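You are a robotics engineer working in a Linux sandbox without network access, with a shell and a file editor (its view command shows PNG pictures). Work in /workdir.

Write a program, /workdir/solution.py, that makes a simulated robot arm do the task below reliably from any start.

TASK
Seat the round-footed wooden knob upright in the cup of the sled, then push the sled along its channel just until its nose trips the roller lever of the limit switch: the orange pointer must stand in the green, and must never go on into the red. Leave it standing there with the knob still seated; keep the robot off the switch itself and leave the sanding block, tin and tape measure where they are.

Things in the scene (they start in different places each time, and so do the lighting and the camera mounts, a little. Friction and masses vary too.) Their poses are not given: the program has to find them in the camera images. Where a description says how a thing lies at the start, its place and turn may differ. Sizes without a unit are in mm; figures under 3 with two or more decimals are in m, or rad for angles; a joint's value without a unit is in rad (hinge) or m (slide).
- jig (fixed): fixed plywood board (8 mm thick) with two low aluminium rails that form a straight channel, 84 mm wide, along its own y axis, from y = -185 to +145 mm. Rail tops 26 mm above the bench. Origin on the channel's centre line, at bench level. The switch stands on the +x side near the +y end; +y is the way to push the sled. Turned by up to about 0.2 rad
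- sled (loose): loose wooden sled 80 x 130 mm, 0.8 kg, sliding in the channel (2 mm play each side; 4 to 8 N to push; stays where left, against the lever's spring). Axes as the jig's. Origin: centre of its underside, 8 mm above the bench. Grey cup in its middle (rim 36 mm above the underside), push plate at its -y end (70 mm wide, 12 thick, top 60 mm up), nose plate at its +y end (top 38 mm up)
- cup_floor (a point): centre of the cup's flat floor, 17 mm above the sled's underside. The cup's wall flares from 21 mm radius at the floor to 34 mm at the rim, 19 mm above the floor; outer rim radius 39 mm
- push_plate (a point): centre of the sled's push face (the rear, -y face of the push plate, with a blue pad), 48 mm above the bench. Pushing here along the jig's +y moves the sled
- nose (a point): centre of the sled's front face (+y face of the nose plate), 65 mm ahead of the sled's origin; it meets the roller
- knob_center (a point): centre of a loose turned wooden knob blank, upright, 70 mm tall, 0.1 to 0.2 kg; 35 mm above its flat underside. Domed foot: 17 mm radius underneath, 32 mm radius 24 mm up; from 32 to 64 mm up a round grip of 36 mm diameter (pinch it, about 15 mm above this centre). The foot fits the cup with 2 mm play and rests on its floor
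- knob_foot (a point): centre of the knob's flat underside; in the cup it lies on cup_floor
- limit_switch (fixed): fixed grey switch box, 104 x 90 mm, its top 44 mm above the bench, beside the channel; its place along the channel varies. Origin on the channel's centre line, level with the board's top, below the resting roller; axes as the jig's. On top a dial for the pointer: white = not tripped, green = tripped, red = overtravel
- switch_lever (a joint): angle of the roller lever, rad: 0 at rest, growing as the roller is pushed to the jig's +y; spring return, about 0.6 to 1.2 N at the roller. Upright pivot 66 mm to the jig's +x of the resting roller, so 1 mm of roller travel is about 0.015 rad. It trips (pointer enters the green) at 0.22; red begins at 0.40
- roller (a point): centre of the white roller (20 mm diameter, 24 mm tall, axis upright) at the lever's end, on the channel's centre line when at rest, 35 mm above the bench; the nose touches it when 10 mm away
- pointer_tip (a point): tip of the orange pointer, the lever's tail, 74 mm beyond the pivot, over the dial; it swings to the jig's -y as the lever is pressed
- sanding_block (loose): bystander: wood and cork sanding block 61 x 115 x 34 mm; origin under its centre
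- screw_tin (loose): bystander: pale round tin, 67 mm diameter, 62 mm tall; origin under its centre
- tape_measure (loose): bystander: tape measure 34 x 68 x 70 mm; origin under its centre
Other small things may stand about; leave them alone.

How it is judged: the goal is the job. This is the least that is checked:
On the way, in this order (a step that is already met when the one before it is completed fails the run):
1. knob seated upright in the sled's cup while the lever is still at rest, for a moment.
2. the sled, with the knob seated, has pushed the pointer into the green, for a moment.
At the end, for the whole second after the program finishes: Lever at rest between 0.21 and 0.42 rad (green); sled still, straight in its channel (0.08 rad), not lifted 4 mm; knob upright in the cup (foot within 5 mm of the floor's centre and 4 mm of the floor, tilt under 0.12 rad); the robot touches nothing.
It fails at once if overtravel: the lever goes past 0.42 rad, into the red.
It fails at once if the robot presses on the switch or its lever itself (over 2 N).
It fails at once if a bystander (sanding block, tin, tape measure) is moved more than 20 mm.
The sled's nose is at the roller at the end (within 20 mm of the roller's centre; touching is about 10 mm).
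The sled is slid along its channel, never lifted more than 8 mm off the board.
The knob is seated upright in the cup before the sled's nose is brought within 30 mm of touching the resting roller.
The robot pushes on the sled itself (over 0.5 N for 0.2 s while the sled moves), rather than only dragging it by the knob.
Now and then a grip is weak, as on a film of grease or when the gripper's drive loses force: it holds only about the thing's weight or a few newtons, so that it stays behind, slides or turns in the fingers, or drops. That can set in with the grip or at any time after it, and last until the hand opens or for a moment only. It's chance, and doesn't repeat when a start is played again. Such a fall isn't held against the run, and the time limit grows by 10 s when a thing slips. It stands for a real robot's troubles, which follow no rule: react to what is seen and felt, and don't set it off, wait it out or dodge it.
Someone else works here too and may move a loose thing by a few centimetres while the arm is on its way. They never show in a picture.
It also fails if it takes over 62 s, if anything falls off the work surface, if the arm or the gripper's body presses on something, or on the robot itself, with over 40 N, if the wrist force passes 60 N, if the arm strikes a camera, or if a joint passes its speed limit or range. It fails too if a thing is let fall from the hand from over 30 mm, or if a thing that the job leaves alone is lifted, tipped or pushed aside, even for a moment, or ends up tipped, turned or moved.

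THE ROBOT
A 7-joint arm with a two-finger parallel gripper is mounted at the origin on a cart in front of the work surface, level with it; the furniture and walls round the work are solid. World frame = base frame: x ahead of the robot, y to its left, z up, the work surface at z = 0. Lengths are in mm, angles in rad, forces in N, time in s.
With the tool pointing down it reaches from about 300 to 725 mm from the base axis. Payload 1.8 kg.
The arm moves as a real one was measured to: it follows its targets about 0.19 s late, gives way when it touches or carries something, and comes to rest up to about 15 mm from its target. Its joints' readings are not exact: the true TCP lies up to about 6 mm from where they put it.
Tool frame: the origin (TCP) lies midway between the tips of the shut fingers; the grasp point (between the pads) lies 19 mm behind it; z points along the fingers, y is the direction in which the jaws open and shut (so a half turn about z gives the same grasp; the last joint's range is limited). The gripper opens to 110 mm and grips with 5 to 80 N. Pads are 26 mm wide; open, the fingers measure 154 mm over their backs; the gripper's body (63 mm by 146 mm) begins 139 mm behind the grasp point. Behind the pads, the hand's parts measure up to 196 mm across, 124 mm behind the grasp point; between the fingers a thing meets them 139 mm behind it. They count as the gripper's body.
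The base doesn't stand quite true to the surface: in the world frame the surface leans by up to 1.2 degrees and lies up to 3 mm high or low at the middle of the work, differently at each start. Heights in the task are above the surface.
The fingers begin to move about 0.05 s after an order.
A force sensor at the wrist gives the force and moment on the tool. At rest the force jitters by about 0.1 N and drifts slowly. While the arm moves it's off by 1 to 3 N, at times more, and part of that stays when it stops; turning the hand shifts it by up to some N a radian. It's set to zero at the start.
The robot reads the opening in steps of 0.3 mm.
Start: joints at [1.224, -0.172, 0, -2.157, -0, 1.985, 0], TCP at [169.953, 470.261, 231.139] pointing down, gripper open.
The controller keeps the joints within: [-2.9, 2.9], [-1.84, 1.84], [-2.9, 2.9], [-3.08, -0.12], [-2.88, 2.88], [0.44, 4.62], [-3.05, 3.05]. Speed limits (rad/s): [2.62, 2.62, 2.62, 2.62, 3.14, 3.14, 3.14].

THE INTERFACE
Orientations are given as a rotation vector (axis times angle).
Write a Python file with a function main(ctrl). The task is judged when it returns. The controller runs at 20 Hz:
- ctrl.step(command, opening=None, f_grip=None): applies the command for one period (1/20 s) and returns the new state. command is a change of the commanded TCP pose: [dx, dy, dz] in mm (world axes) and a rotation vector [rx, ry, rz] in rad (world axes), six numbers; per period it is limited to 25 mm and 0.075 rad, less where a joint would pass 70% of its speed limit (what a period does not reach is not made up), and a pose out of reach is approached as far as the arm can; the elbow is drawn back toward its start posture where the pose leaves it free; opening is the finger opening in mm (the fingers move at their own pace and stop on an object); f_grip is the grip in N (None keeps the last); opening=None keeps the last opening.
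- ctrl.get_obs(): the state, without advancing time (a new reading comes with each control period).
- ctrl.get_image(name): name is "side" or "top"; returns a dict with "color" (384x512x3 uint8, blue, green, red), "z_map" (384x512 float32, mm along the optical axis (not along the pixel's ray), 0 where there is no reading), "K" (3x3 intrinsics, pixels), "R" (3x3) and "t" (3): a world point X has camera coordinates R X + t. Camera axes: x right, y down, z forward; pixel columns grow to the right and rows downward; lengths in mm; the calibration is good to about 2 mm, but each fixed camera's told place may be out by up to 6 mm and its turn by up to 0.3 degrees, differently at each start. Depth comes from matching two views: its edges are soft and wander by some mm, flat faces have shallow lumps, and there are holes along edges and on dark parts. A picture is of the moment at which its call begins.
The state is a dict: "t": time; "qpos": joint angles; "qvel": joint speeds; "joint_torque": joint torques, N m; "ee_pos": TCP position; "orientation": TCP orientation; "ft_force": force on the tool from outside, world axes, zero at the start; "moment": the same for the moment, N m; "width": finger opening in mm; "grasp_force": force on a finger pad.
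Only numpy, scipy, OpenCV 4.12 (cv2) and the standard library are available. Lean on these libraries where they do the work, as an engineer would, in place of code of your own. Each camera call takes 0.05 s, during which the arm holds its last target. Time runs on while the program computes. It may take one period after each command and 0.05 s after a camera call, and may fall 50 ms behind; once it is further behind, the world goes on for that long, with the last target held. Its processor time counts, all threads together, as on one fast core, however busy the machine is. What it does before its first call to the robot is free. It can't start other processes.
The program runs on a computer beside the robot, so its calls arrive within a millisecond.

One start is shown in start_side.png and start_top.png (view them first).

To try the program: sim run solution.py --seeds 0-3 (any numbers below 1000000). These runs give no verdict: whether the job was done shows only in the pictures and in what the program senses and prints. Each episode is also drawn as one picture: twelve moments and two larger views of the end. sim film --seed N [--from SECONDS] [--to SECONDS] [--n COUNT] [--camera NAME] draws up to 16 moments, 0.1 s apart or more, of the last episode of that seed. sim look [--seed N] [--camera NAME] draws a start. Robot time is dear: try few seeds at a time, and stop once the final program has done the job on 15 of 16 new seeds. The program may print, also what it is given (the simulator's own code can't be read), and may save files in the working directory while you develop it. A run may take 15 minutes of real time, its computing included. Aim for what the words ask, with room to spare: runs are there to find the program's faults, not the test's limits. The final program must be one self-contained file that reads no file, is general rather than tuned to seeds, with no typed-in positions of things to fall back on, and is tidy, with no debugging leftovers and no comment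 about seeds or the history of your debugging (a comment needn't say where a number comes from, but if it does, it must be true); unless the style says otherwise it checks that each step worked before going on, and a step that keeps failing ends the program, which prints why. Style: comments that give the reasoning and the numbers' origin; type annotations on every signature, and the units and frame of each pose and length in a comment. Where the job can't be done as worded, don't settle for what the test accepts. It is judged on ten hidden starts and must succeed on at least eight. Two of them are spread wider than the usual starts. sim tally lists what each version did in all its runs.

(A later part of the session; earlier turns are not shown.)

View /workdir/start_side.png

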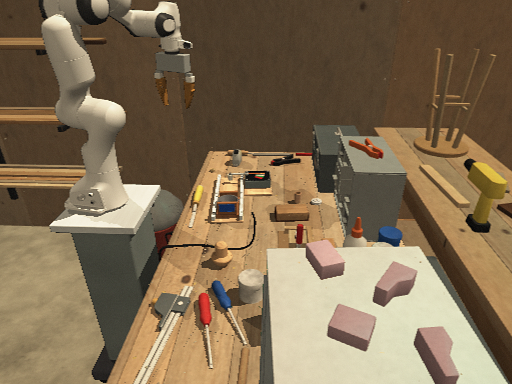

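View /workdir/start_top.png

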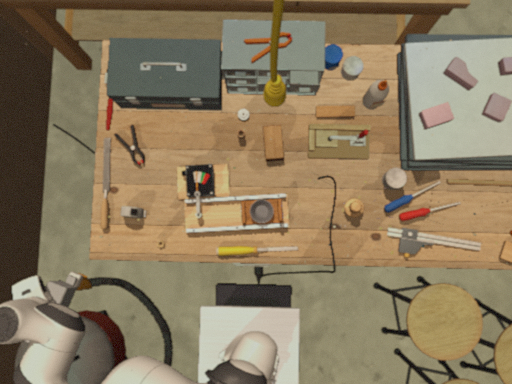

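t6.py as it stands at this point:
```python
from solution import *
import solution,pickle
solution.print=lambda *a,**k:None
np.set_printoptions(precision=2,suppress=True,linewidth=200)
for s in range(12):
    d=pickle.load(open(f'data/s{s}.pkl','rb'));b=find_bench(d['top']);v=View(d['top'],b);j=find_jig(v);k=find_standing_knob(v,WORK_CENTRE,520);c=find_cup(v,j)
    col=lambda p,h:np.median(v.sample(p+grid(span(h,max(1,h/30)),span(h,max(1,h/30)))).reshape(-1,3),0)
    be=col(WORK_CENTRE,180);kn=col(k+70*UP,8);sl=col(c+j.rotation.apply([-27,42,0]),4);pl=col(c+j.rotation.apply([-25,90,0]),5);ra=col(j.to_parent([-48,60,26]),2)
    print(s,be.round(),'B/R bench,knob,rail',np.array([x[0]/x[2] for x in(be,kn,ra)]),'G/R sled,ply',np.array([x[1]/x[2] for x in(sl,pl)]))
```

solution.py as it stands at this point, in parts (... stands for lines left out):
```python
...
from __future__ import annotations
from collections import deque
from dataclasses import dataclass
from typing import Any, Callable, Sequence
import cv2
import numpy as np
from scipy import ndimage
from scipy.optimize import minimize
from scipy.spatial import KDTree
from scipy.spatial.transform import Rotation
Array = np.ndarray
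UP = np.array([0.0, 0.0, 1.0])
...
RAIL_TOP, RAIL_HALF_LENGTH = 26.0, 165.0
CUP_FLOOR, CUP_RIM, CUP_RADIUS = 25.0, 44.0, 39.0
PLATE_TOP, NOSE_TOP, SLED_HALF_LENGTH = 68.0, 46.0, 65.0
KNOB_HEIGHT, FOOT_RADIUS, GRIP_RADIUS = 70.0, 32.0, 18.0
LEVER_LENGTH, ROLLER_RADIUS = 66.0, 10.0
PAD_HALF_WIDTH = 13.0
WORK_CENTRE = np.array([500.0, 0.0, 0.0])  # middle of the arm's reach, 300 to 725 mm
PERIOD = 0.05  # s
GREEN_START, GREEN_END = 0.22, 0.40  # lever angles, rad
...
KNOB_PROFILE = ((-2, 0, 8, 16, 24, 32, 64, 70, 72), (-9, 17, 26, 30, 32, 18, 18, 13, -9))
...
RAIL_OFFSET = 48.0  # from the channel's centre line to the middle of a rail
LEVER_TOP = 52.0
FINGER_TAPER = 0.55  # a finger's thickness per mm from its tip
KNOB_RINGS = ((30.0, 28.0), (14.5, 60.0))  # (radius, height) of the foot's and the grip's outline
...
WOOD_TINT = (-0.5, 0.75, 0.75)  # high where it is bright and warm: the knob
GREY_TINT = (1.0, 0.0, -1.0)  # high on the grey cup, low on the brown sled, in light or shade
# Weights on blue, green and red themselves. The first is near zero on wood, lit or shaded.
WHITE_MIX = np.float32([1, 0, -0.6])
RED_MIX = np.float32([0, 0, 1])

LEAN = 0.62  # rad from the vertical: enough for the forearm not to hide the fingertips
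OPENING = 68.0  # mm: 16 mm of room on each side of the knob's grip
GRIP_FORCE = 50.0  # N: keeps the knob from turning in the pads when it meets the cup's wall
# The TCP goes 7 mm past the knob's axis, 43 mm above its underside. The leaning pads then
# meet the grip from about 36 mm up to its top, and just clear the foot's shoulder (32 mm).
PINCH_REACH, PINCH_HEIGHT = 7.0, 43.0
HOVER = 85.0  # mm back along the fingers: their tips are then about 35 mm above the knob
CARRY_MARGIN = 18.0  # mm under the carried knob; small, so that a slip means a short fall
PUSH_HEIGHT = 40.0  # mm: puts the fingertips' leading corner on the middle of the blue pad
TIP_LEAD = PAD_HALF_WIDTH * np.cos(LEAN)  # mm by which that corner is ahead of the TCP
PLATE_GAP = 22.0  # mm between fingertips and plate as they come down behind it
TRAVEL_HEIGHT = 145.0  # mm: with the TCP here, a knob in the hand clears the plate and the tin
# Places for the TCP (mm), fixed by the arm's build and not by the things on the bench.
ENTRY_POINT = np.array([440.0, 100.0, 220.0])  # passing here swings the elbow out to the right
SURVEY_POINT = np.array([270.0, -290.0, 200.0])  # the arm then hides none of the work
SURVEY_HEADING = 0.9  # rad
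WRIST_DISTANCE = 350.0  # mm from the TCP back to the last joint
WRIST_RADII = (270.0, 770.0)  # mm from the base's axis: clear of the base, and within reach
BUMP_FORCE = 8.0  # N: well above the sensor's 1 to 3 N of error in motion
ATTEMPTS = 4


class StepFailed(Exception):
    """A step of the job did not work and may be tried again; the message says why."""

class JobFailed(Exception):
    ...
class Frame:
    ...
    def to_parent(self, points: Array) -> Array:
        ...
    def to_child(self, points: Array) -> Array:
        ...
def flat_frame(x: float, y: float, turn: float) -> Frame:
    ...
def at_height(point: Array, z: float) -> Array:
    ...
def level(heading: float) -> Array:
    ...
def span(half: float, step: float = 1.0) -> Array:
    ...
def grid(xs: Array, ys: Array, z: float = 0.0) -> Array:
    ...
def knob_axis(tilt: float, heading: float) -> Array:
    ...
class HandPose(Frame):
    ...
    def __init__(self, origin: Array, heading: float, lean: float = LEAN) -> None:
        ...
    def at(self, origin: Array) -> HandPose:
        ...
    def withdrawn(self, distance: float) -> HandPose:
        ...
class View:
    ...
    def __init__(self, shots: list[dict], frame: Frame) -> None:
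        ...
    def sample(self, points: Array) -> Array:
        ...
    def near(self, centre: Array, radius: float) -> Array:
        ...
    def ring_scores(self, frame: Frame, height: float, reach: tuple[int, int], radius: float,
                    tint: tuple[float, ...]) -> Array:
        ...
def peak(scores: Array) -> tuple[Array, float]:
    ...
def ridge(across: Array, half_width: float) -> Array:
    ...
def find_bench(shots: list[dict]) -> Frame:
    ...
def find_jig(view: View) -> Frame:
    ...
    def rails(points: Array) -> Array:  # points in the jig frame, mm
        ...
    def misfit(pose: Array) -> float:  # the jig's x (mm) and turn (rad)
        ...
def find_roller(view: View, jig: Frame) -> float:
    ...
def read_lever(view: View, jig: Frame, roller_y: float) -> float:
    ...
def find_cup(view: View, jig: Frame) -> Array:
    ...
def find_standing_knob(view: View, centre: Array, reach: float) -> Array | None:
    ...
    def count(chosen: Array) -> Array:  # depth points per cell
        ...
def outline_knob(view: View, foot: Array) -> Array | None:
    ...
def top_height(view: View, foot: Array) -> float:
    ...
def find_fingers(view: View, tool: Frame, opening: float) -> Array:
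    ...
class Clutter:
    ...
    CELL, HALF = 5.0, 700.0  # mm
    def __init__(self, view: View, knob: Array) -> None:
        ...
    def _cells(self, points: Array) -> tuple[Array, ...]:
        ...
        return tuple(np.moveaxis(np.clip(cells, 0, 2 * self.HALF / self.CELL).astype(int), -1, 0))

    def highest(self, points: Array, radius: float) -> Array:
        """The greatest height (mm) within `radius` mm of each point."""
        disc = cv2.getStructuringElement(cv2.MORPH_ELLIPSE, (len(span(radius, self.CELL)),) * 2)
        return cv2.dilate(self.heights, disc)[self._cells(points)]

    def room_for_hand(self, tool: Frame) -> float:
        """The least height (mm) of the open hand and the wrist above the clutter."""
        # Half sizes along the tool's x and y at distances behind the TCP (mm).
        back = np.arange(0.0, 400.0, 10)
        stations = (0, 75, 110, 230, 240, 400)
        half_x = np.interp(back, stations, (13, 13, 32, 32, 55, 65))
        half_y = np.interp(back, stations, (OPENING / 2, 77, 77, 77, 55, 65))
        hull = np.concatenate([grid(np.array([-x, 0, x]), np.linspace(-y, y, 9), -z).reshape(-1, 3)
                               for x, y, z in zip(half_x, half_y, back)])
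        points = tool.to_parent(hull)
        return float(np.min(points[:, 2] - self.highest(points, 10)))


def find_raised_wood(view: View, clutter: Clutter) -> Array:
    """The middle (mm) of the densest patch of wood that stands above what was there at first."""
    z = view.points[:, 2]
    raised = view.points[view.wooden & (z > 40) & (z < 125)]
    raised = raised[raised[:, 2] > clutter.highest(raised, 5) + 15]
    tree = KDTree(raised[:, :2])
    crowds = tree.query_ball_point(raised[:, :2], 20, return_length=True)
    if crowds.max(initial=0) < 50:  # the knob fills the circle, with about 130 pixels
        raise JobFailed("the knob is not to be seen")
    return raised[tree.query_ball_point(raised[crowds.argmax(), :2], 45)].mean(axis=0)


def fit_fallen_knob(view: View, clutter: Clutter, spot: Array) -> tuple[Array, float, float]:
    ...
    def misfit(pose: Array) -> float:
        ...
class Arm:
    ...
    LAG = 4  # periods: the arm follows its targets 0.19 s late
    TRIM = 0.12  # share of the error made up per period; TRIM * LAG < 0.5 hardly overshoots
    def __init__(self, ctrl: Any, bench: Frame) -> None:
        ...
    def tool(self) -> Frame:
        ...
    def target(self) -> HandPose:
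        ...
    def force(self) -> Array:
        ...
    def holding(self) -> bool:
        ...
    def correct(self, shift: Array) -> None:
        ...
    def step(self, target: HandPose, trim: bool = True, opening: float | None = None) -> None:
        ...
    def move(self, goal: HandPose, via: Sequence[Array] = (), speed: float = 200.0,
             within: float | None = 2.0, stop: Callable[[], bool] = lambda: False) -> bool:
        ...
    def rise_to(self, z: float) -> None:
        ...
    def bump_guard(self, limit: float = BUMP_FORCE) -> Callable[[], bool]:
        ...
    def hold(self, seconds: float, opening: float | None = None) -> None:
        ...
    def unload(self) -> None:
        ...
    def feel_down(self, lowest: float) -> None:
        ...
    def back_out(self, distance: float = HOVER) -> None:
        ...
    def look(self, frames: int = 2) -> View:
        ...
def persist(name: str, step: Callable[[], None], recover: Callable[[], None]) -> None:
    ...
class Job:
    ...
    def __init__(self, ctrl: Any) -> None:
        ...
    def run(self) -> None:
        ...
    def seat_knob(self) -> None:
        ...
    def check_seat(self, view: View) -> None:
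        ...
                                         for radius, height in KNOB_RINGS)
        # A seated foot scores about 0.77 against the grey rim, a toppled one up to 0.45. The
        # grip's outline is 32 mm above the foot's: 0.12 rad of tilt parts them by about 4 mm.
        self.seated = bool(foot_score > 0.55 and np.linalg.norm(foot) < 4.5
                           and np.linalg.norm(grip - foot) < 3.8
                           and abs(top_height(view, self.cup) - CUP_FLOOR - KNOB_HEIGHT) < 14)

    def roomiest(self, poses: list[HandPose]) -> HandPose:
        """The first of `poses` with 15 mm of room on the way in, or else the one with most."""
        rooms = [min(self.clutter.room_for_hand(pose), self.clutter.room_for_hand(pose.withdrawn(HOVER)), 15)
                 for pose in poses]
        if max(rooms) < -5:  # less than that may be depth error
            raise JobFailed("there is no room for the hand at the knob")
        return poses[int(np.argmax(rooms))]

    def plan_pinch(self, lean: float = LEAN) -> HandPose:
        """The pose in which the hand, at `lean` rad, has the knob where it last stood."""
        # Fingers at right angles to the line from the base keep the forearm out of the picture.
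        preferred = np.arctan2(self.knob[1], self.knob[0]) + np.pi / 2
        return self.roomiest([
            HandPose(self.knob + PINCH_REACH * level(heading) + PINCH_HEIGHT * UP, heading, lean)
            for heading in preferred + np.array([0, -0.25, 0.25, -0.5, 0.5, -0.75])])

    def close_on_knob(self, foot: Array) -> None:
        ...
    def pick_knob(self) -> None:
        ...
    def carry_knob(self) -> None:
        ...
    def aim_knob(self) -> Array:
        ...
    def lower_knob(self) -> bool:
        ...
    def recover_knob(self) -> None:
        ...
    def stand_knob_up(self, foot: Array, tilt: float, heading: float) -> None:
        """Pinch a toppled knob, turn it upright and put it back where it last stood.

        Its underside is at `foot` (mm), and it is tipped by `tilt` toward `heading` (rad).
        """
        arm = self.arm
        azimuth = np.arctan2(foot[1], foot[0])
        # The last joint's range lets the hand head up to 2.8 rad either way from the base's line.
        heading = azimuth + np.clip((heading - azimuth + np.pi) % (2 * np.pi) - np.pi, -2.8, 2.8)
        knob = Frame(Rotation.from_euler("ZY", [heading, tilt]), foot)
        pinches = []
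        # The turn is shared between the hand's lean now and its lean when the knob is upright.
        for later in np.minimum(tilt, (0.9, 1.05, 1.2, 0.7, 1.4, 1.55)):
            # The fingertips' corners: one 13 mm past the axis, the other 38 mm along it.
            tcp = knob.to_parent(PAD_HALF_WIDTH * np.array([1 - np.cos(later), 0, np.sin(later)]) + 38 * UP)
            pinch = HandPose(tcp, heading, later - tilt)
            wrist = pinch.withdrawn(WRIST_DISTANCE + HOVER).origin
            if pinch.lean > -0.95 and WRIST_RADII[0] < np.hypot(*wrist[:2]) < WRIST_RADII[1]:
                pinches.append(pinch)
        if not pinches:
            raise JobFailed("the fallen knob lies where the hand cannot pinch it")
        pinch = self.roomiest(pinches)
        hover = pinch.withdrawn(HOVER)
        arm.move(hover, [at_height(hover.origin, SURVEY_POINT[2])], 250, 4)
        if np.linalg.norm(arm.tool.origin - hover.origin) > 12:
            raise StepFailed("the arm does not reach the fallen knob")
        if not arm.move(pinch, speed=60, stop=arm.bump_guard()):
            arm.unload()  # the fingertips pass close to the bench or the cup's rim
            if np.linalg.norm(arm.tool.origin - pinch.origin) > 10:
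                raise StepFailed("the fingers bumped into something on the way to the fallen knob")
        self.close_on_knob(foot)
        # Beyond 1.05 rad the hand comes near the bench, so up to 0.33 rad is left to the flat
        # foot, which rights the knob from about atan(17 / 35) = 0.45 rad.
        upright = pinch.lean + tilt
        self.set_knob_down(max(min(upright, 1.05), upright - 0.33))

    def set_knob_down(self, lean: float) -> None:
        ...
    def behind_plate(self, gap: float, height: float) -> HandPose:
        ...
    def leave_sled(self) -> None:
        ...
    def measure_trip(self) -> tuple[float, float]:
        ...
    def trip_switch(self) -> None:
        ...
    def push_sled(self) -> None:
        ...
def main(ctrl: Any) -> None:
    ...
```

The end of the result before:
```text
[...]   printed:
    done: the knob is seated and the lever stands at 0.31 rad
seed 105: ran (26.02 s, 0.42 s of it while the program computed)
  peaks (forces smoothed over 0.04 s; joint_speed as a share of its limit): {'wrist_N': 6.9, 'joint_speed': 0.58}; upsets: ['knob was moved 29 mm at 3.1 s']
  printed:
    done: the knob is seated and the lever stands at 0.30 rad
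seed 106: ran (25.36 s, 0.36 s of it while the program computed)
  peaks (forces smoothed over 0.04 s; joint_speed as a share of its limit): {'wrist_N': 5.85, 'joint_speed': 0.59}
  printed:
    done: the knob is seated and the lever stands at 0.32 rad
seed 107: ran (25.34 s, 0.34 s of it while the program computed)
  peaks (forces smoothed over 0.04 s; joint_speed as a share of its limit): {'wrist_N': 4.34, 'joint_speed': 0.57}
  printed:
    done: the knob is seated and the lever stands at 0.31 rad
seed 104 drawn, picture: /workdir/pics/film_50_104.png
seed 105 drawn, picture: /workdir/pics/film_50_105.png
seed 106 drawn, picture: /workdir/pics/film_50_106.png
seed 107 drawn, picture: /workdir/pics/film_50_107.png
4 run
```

```bash
cd /workdir; sim run solution.py --seeds 108-111 | grep -v drawn; sim run solution.py --seeds 112-115 | grep -v drawn; sim tally | tail -3
python3 - <<'E'
import cv2,glob,numpy as np
t=[];u=[]
for s in range(100,116):
    im=cv2.imread(glob.glob(f'pics/film_*_{s}.png')[0])
    a=cv2.resize(im[675+130:675+290,170:370],None,fx=2.3,fy=2.3,interpolation=cv2.INTER_CUBIC);cv2.putText(a,str(s),(4,18),0,.6,(255,255,255),2);t.append(a)
    u.append(cv2.resize(im[675+150:675+270,600+220:600+380],None,fx=2.8,fy=2.8,interpolation=cv2.INTER_CUBIC))
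for n,l in(('a',t),('b',u)): cv2.imwrite(n+'.png',np.vstack([np.hstack(l[i:i+4]) for i in range(0,16,4)]))
E
```

View /workdir/a.png

View /workdir/b.png

```text
seed 108: ran (28.95 s, 0.8 s of it while the program computed)
  peaks (forces smoothed over 0.04 s; joint_speed as a share of its limit): {'wrist_N': 5.35, 'joint_speed': 0.58}; upsets: ['knob was moved 27 mm at 3.4 s']
  printed:
    done: the knob is seated and the lever stands at 0.32 rad
seed 109: ran (27.51 s, 0.86 s of it while the program computed)
  peaks (forces smoothed over 0.04 s; joint_speed as a share of its limit): {'wrist_N': 6.33, 'joint_speed': 0.57}
  printed:
    done: the knob is seated and the lever stands at 0.32 rad
seed 110: ran (26.1 s, 0.75 s of it while the program computed)
  peaks (forces smoothed over 0.04 s; joint_speed as a share of its limit): {'wrist_N': 6.98, 'joint_speed': 0.58}
  printed:
    done: the knob is seated and the lever stands at 0.32 rad
seed 111: ran (26.39 s, 0.69 s of it while the program computed)
  peaks (forces smoothed over 0.04 s; joint_speed as a share of its limit): {'wrist_N': 7.92, 'joint_speed': 0.57}
  printed:
    done: the knob is seated and the lever stands at 0.29 rad
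4 run
seed 112: ran (26.69 s, 1.14 s of it while the program computed)
  peaks (forces smoothed over 0.04 s; joint_speed as a share of its limit): {'wrist_N': 5.88, 'joint_speed': 0.58}
  printed:
    done: the knob is seated and the lever stands at 0.33 rad
seed 113: ran (25.77 s, 1.02 s of it while the program computed)
  peaks (forces smoothed over 0.04 s; joint_speed as a share of its limit): {'wrist_N': 5.73, 'joint_speed': 0.58}
  printed:
    done: the knob is seated and the lever stands at 0.34 rad
seed 114: ran (24.95 s, 0.7 s of it while the program computed)
  peaks (forces smoothed over 0.04 s; joint_speed as a share of its limit): {'wrist_N': 6.62, 'joint_speed': 0.58}
  printed:
    done: the knob is seated and the lever stands at 0.29 rad
seed 115: ran (24.84 s, 0.69 s of it while the program computed)
  peaks (forces smoothed over 0.04 s; joint_speed as a share of its limit): {'wrist_N': 4.37, 'joint_speed': 0.57}
  printed:
    done: the knob is seated and the lever stands at 0.31 rad
4 run
version 9, dev.py: 4 runs, on seeds 2-3,5,8; peak wrist force 17 N, highest fall 44 mm, largest shift of a thing to be left alone 0 mm
version 10, dev.py: 2 runs, on seeds 3-4; peak wrist force 6 N, highest fall 21 mm, largest shift of a thing to be left alone 0 mm
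version 11, solution.py as it stands: 16 runs, on seeds 100-115; peak wrist force 8 N, highest fall 0 mm, largest shift of a thing to be left alone 2 mm
```

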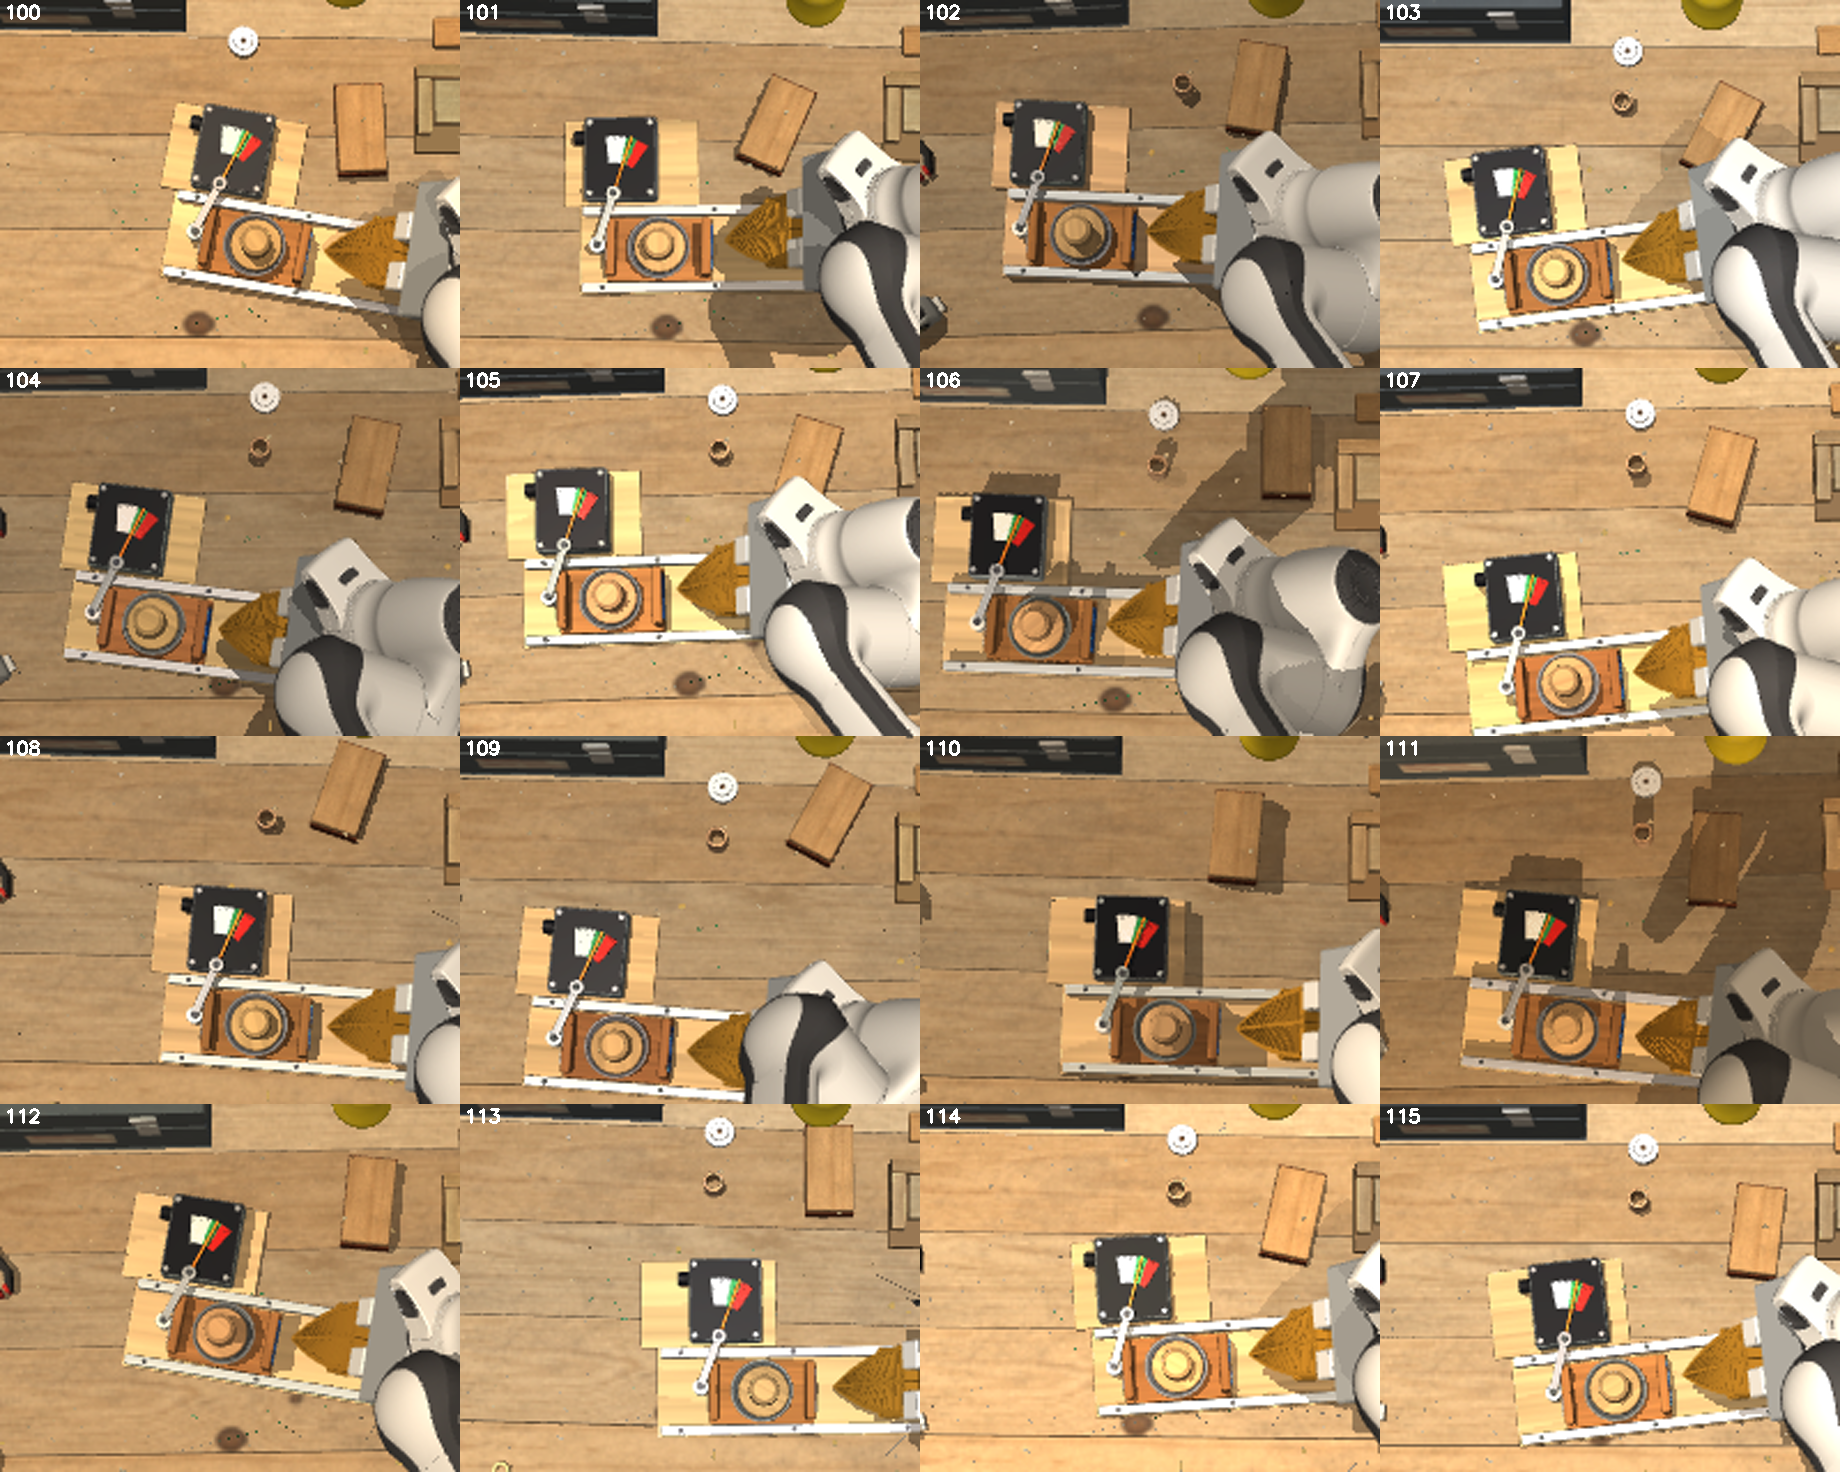

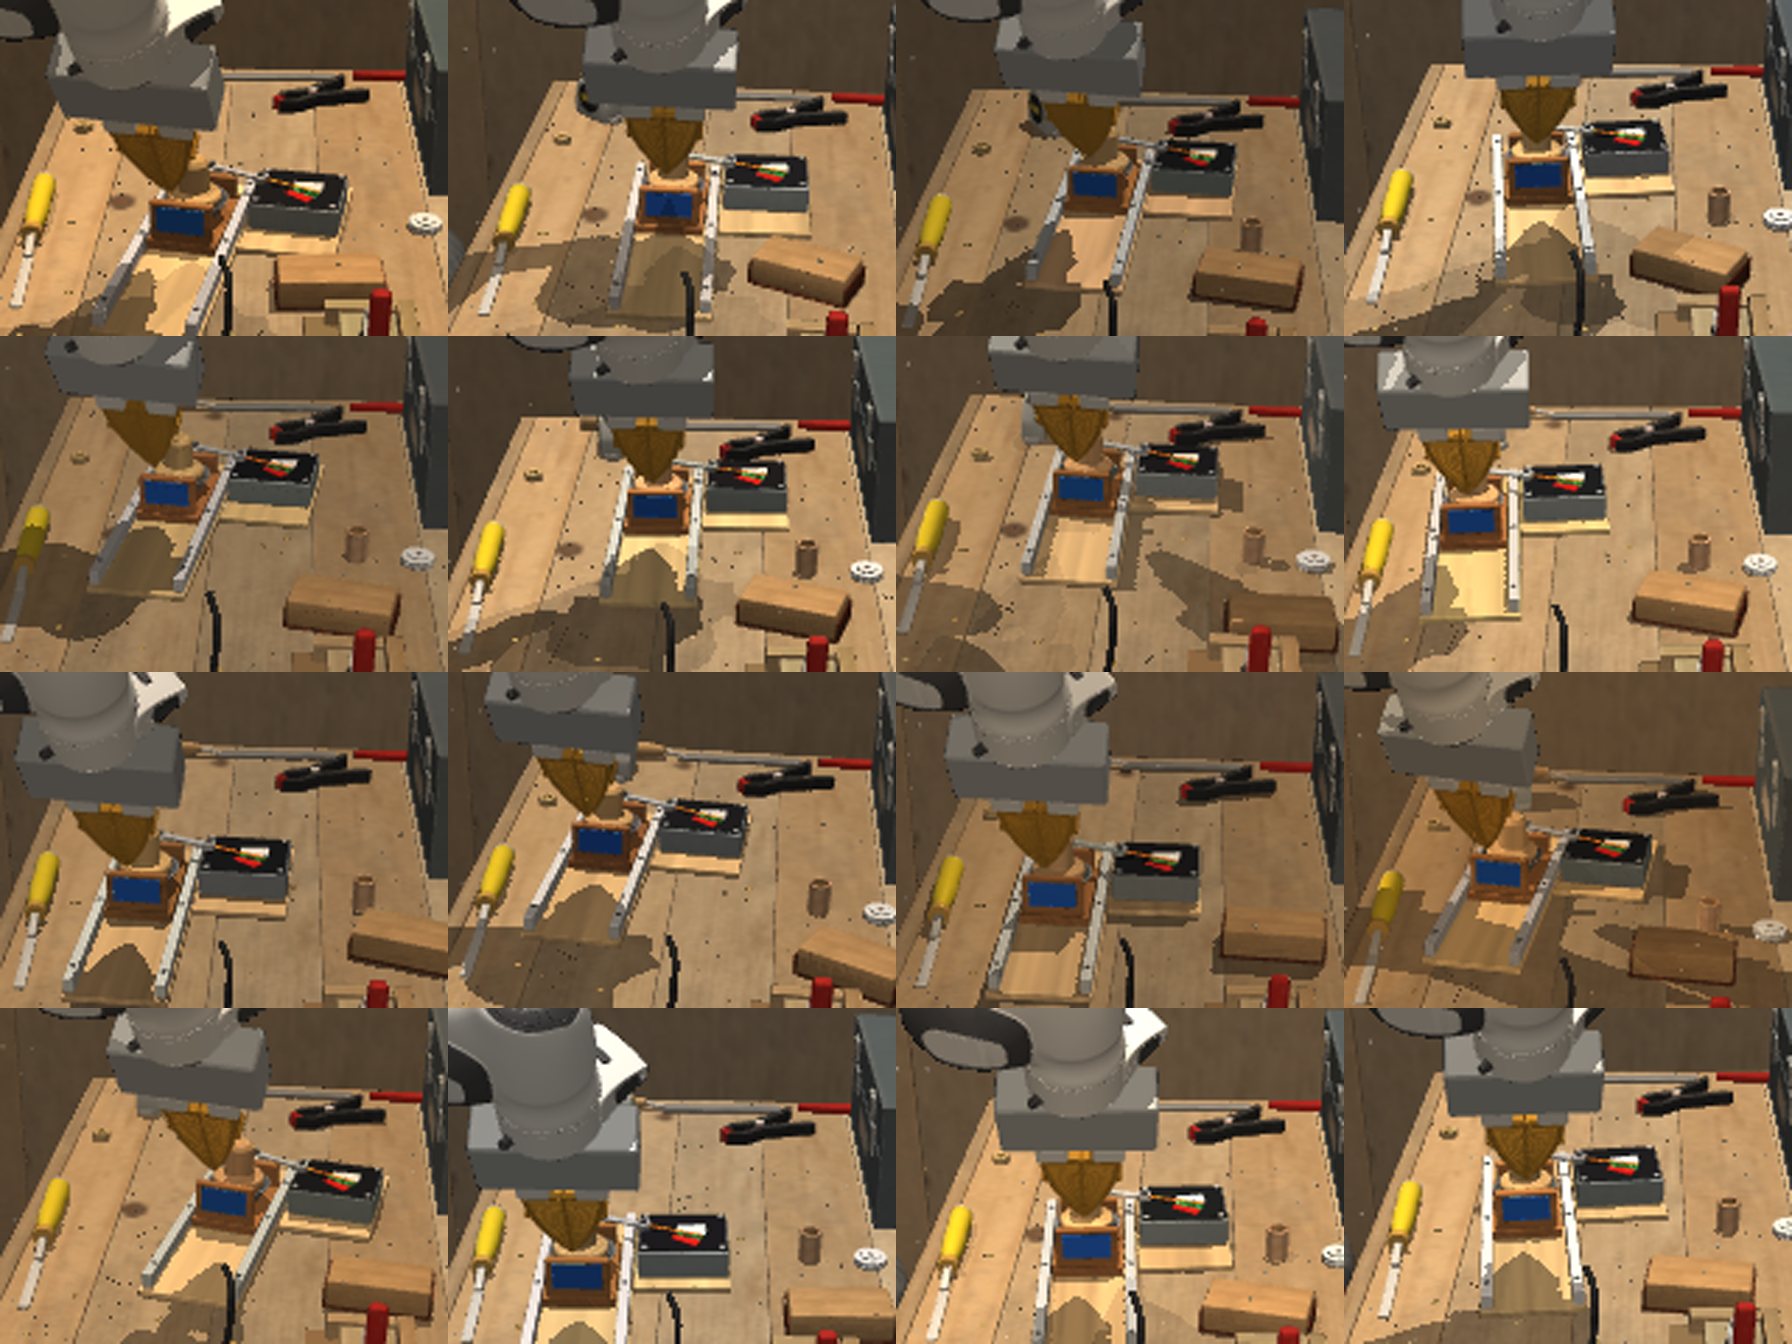

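```bash
cd /workdir; for s in $(seq 100 115); do echo $s $(sim film --seed $s --camera top --from 0 --to 24.5 --n 2); done > films.txt; cat films.txt | head -3; python3 -c "
import cv2;print(cv2.imread(open('films.txt').read().split()[2]).shape)"; sim film --seed 109 --camera top --from 4 --to 20 --n 12
```

```text
100 picture: /workdir/pics/part_2_100.png
101 picture: /workdir/pics/part_3_101.png
102 picture: /workdir/pics/part_4_102.png
(450, 1200, 3)
picture: /workdir/pics/part_18_109.png
```

```bash
cd /workdir; python3 - <<'E'
import cv2,numpy as np
t=[]
for l in open('films.txt'):
    s,_,f=l.split();im=cv2.imread(f).astype(int);d=np.clip(128+2*(im[:,600:]-im[:,:600]),0,255).astype('u1')[60:330,100:560].copy()
    cv2.putText(d,s,(4,18),0,.6,(255,255,255),2);t.append(d)
cv2.imwrite('a.png',np.vstack([np.hstack(t[i:i+4]) for i in range(0,16,4)]))
E
```

View /workdir/a.png

View /workdir/pics/part_18_109.png

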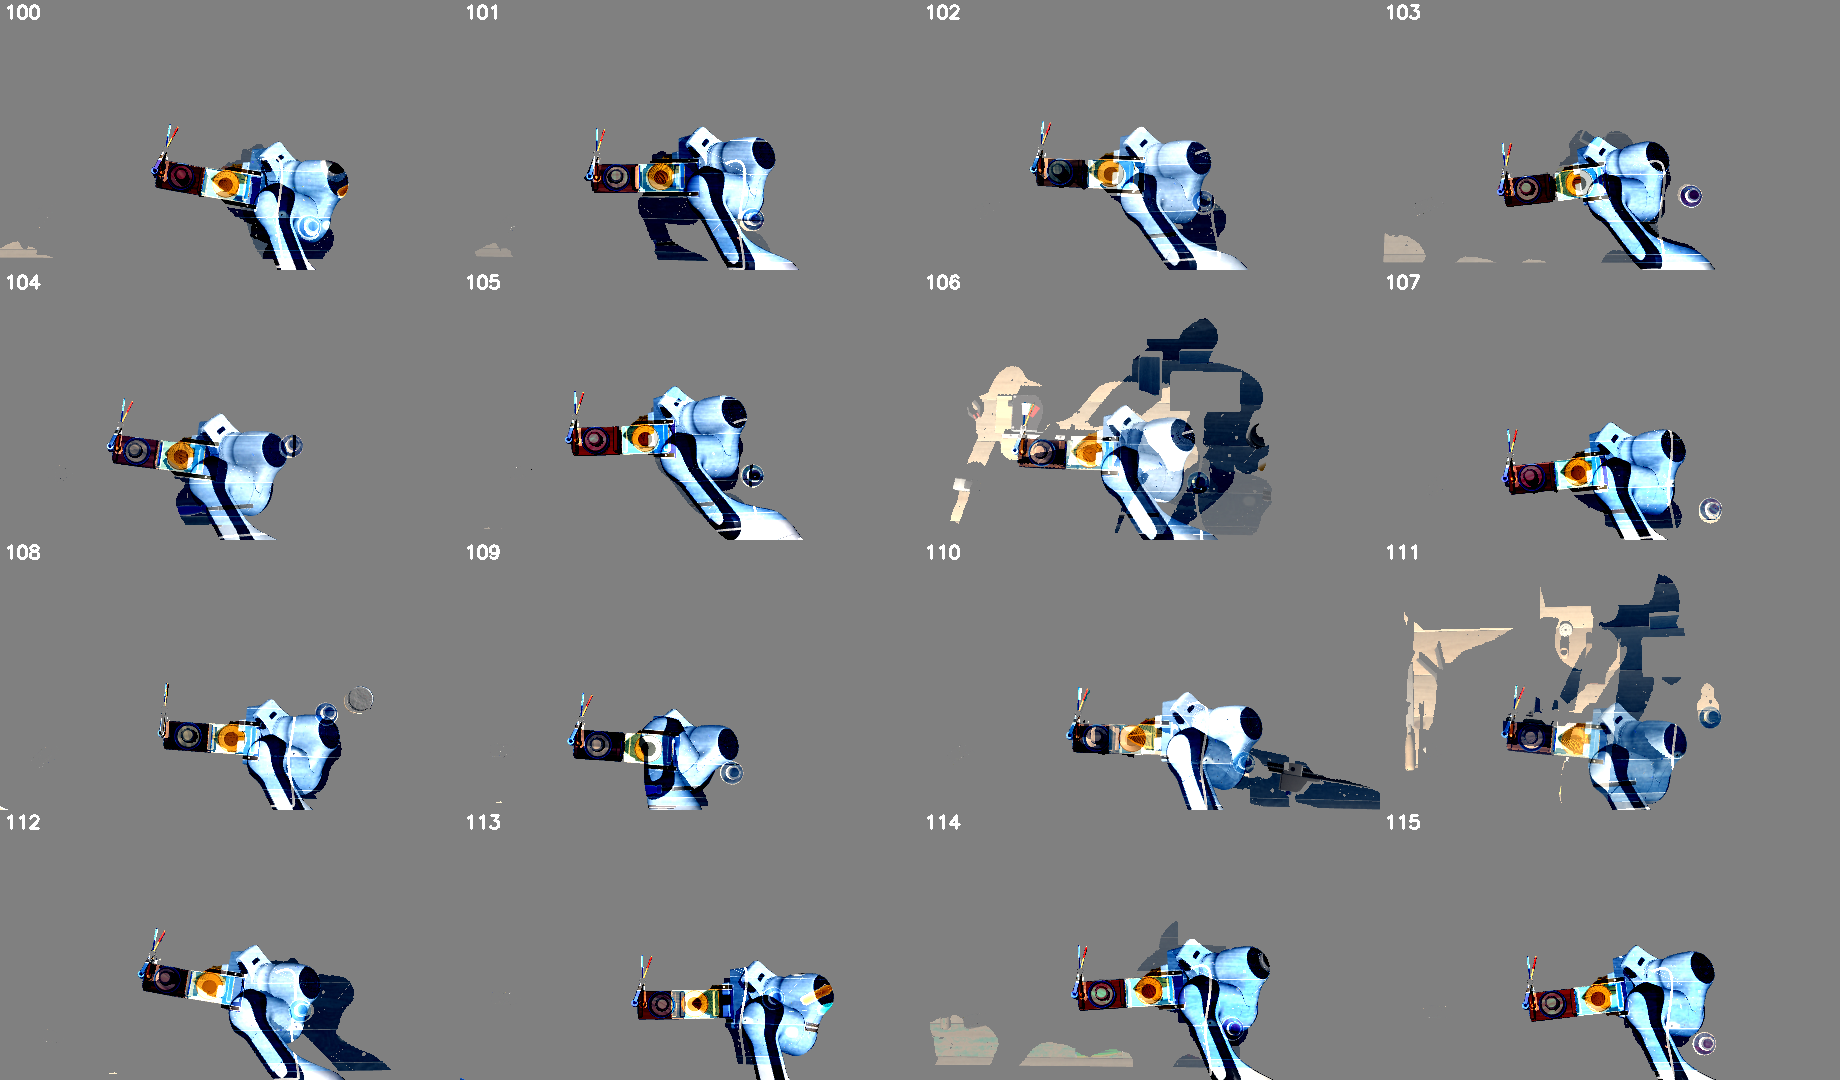

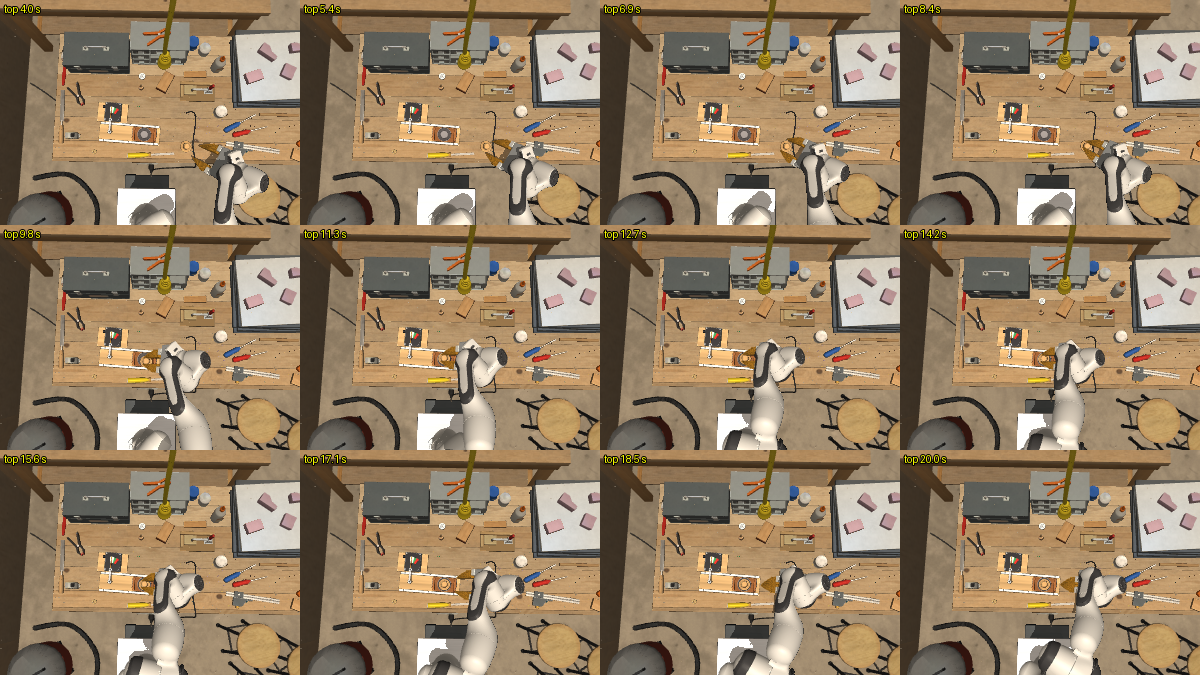

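```bash
cd /workdir; f=$(sim film --seed 108 --camera top --from 5.6 --to 10.4 --n 12 | awk '{print $2}'); g=$(sim film --seed 108 --camera side --from 6.5 --to 9.5 --n 4| awk '{print $2}'); python3 - $f $g <<'E'
import cv2,sys,numpy as np
im=cv2.imread(sys.argv[1]);t=[cv2.resize(im[r*225+85:r*225+145,c*300+180:c*300+255],None,fx=6,fy=6,interpolation=cv2.INTER_CUBIC) for r in range(3) for c in range(4)]
im=cv2.imread(sys.argv[2]);h,w=im.shape[:2];print(h,w)
n=2 if h>500 else 4;H=h*n//4;W=w//n
t+=[cv2.resize(im[i//n*H:,i%n*W:][int(.45*H):int(.8*H),int(.33*W):int(.66*W)],(450,360),interpolation=cv2.INTER_CUBIC) for i in range(4)]
cv2.imwrite('a.png',np.vstack([np.hstack(t[i:i+4]) for i in range(0,16,4)]))
E
```

View /workdir/a.png

```text
900 1200
```

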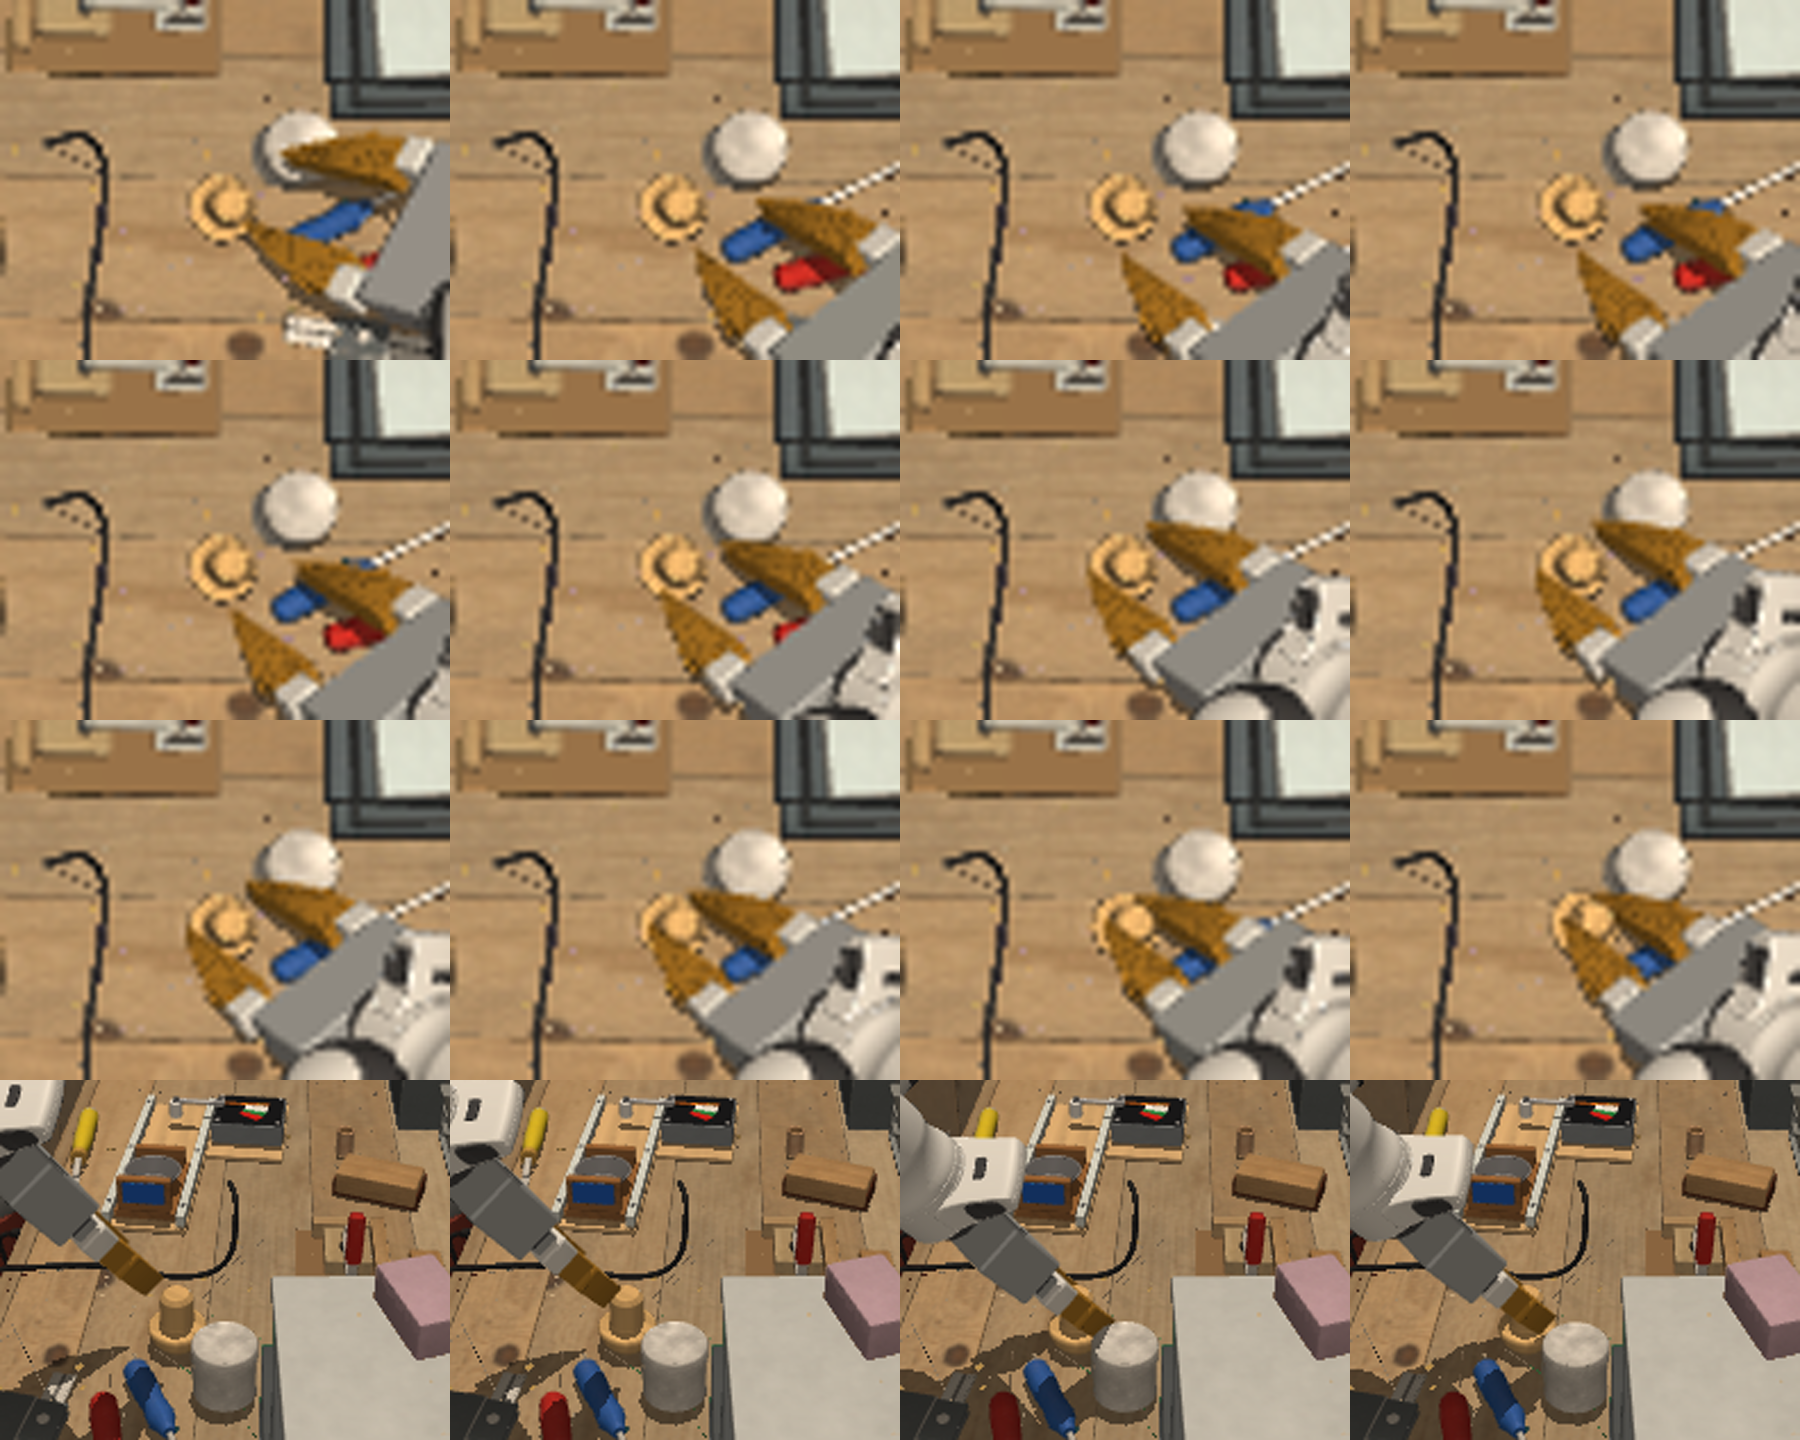

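```bash
cd /workdir; cp solution.py prev.py; python3 - <<'E'
s=open('solution.py').read()
def rep(a,b):
    global s
    assert s.count(a)==1,a
    s=s.replace(a,b)
def between(a,b,new):
    global s
    i=s.index(a);j=s.index(b,i);s=s[:i]+new+s[j:]
rep('OPENING = 68.0  # mm: 16 mm of room','OPENING = 60.0  # mm: 12 mm of room')
rep('''BUMP_FORCE =''','''AMPLE_ROOM = 25.0  # mm round the hand; soft depth edges make tall things look slimmer than they are
BUMP_FORCE =''')
between('    def room_for_hand','def find_raised_wood','''    def room_for_hand(self, pose: HandPose) -> float:
        """The distance (mm) from the open hand and the wrist to the clutter, at `pose` and on
        the way in from hovering. It is capped at AMPLE_ROOM, and negative if they overlap."""
        # The hand's half sizes along the tool's x and y, at distances behind the TCP (mm).
        back = np.arange(0.0, WRIST_DISTANCE + 50 + HOVER, 6)
        stations = (0, 75, 110, 230, 240, 400)
        half_x = np.interp(back, stations, (13, 13, 32, 32, 77, 77))
        half_y = np.interp(back, stations, (OPENING / 2, 77, 77, 77, 77, 77))
        across = grid(span(1, 0.5), span(1, 0.25)).reshape(-1, 1, 3)
        points = pose.to_parent(across * np.column_stack([half_x, half_y, back]) - back[:, None] * UP)
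        radii = np.arange(0.0, AMPLE_ROOM, self.CELL)
        gaps = np.array([np.min(points[..., 2] - self.highest(points, radius)) for radius in radii])
        return float(min(gaps[0], np.hypot(radii, np.maximum(gaps, 0)).min(), AMPLE_ROOM))


''')
between('    def roomiest','    def plan_pinch','''    def roomiest(self, poses: list[HandPose]) -> HandPose:
        """Of the `poses` that the arm can take, the first with ample room, or the one with most."""
        poses = [pose for pose in poses if WRIST_RADII[0]
                 < np.hypot(*pose.withdrawn(WRIST_DISTANCE + HOVER).origin[:2]) < WRIST_RADII[1]]
        rooms = [self.clutter.room_for_hand(pose) for pose in poses]
        if max(rooms, default=-np.inf) < -3:  # a smaller overlap may be depth error
            raise JobFailed("the hand cannot get at the knob without knocking into something")
        return poses[int(np.argmax(rooms))]

''')
rep('np.array([0, -0.25, 0.25, -0.5, 0.5, -0.75])','np.array([0, -0.25, 0.25, -0.5, 0.5, -0.75, -1.0, -1.25])')
between('            pinch = HandPose(tcp, heading, later - tilt)','        pinch = self.roomiest(pinches)','''            if tilt - later < 0.95:  # leaning farther would bring the hand's body near the bench
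                pinches.append(HandPose(tcp, heading, later - tilt))
''')
open('solution.py','w').write(s)
E
cat > t8.py <<'E'
import solution as S, prev as Pv, numpy as np, pickle, time
class C:
    def __init__(s,d): s.d=d;s.i=0
    def get_image(s,n): s.i+=1;return s.d[n][s.i%3]
    def get_obs(s): return s.d['obs']
for M in (Pv,S):
  out={75:[],85:[],100:[]};dl=[];fail=0;nom=[]
  for s in range(12):
    d=pickle.load(open(f'data/s{s}.pkl','rb'));j=M.Job(C(d));v=M.View(d['top'],j.arm.bench)
    t=time.time();p=j.plan_pinch();t=time.time()-t;nom.append(round(float(p.heading-np.arctan2(j.knob[1],j.knob[0])-np.pi/2),2))
    P=v.points;m=(~v.wooden)&(P[:,2]>50)&(P[:,2]<72)&(P[:,0]>480)&(P[:,0]<640)&(P[:,1]>-460)&(P[:,1]<-340);tin=np.median(P[m],0)
    for D in out:
      for a in np.radians([90,110,130,150,170]):
        j.knob=M.at_height(tin,0)+D*M.level(a)
        try:p=j.plan_pinch()
        except M.JobFailed: fail+=1;continue
        b=np.arange(0,75.,2);F=np.array([[x,sg*(M.OPENING/2+1.5+.55*z),-z] for z in b for x in(-13,0,13) for sg in(-1,1)]);W=p.to_parent(F)
        out[D].append(np.hypot(np.maximum(np.hypot(*(W-tin)[:,:2].T)-33.5,0),np.maximum(W[:,2]-62,0)).min())
  print(M.__name__,{D:np.percentile(x,[0,10,50]).round(1) for D,x in out.items()},'refused',fail,'nominal',nom,round(t,2))
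E
python3 t8.py
```

```text
prev {75: array([0. , 0. , 8.4]), 85: array([ 2.8,  6. , 10. ]), 100: array([ 7.2,  8. , 19.5])} refused 2 nominal [0.0, 0.0, 0.0, 0.0, 0.0, 0.0, 0.0, 0.0, 0.0, 0.0, 0.0, 0.0] 0.05
solution {75: array([ 1.2,  5.4, 13. ]), 85: array([ 9.6, 11.5, 16.4]), 100: array([10.8, 18.9, 23. ])} refused 0 nominal [0.0, 0.0, 0.0, 0.0, 0.0, 0.0, 0.0, 0.0, 0.0, 0.0, 0.0, 0.0] 0.02
```

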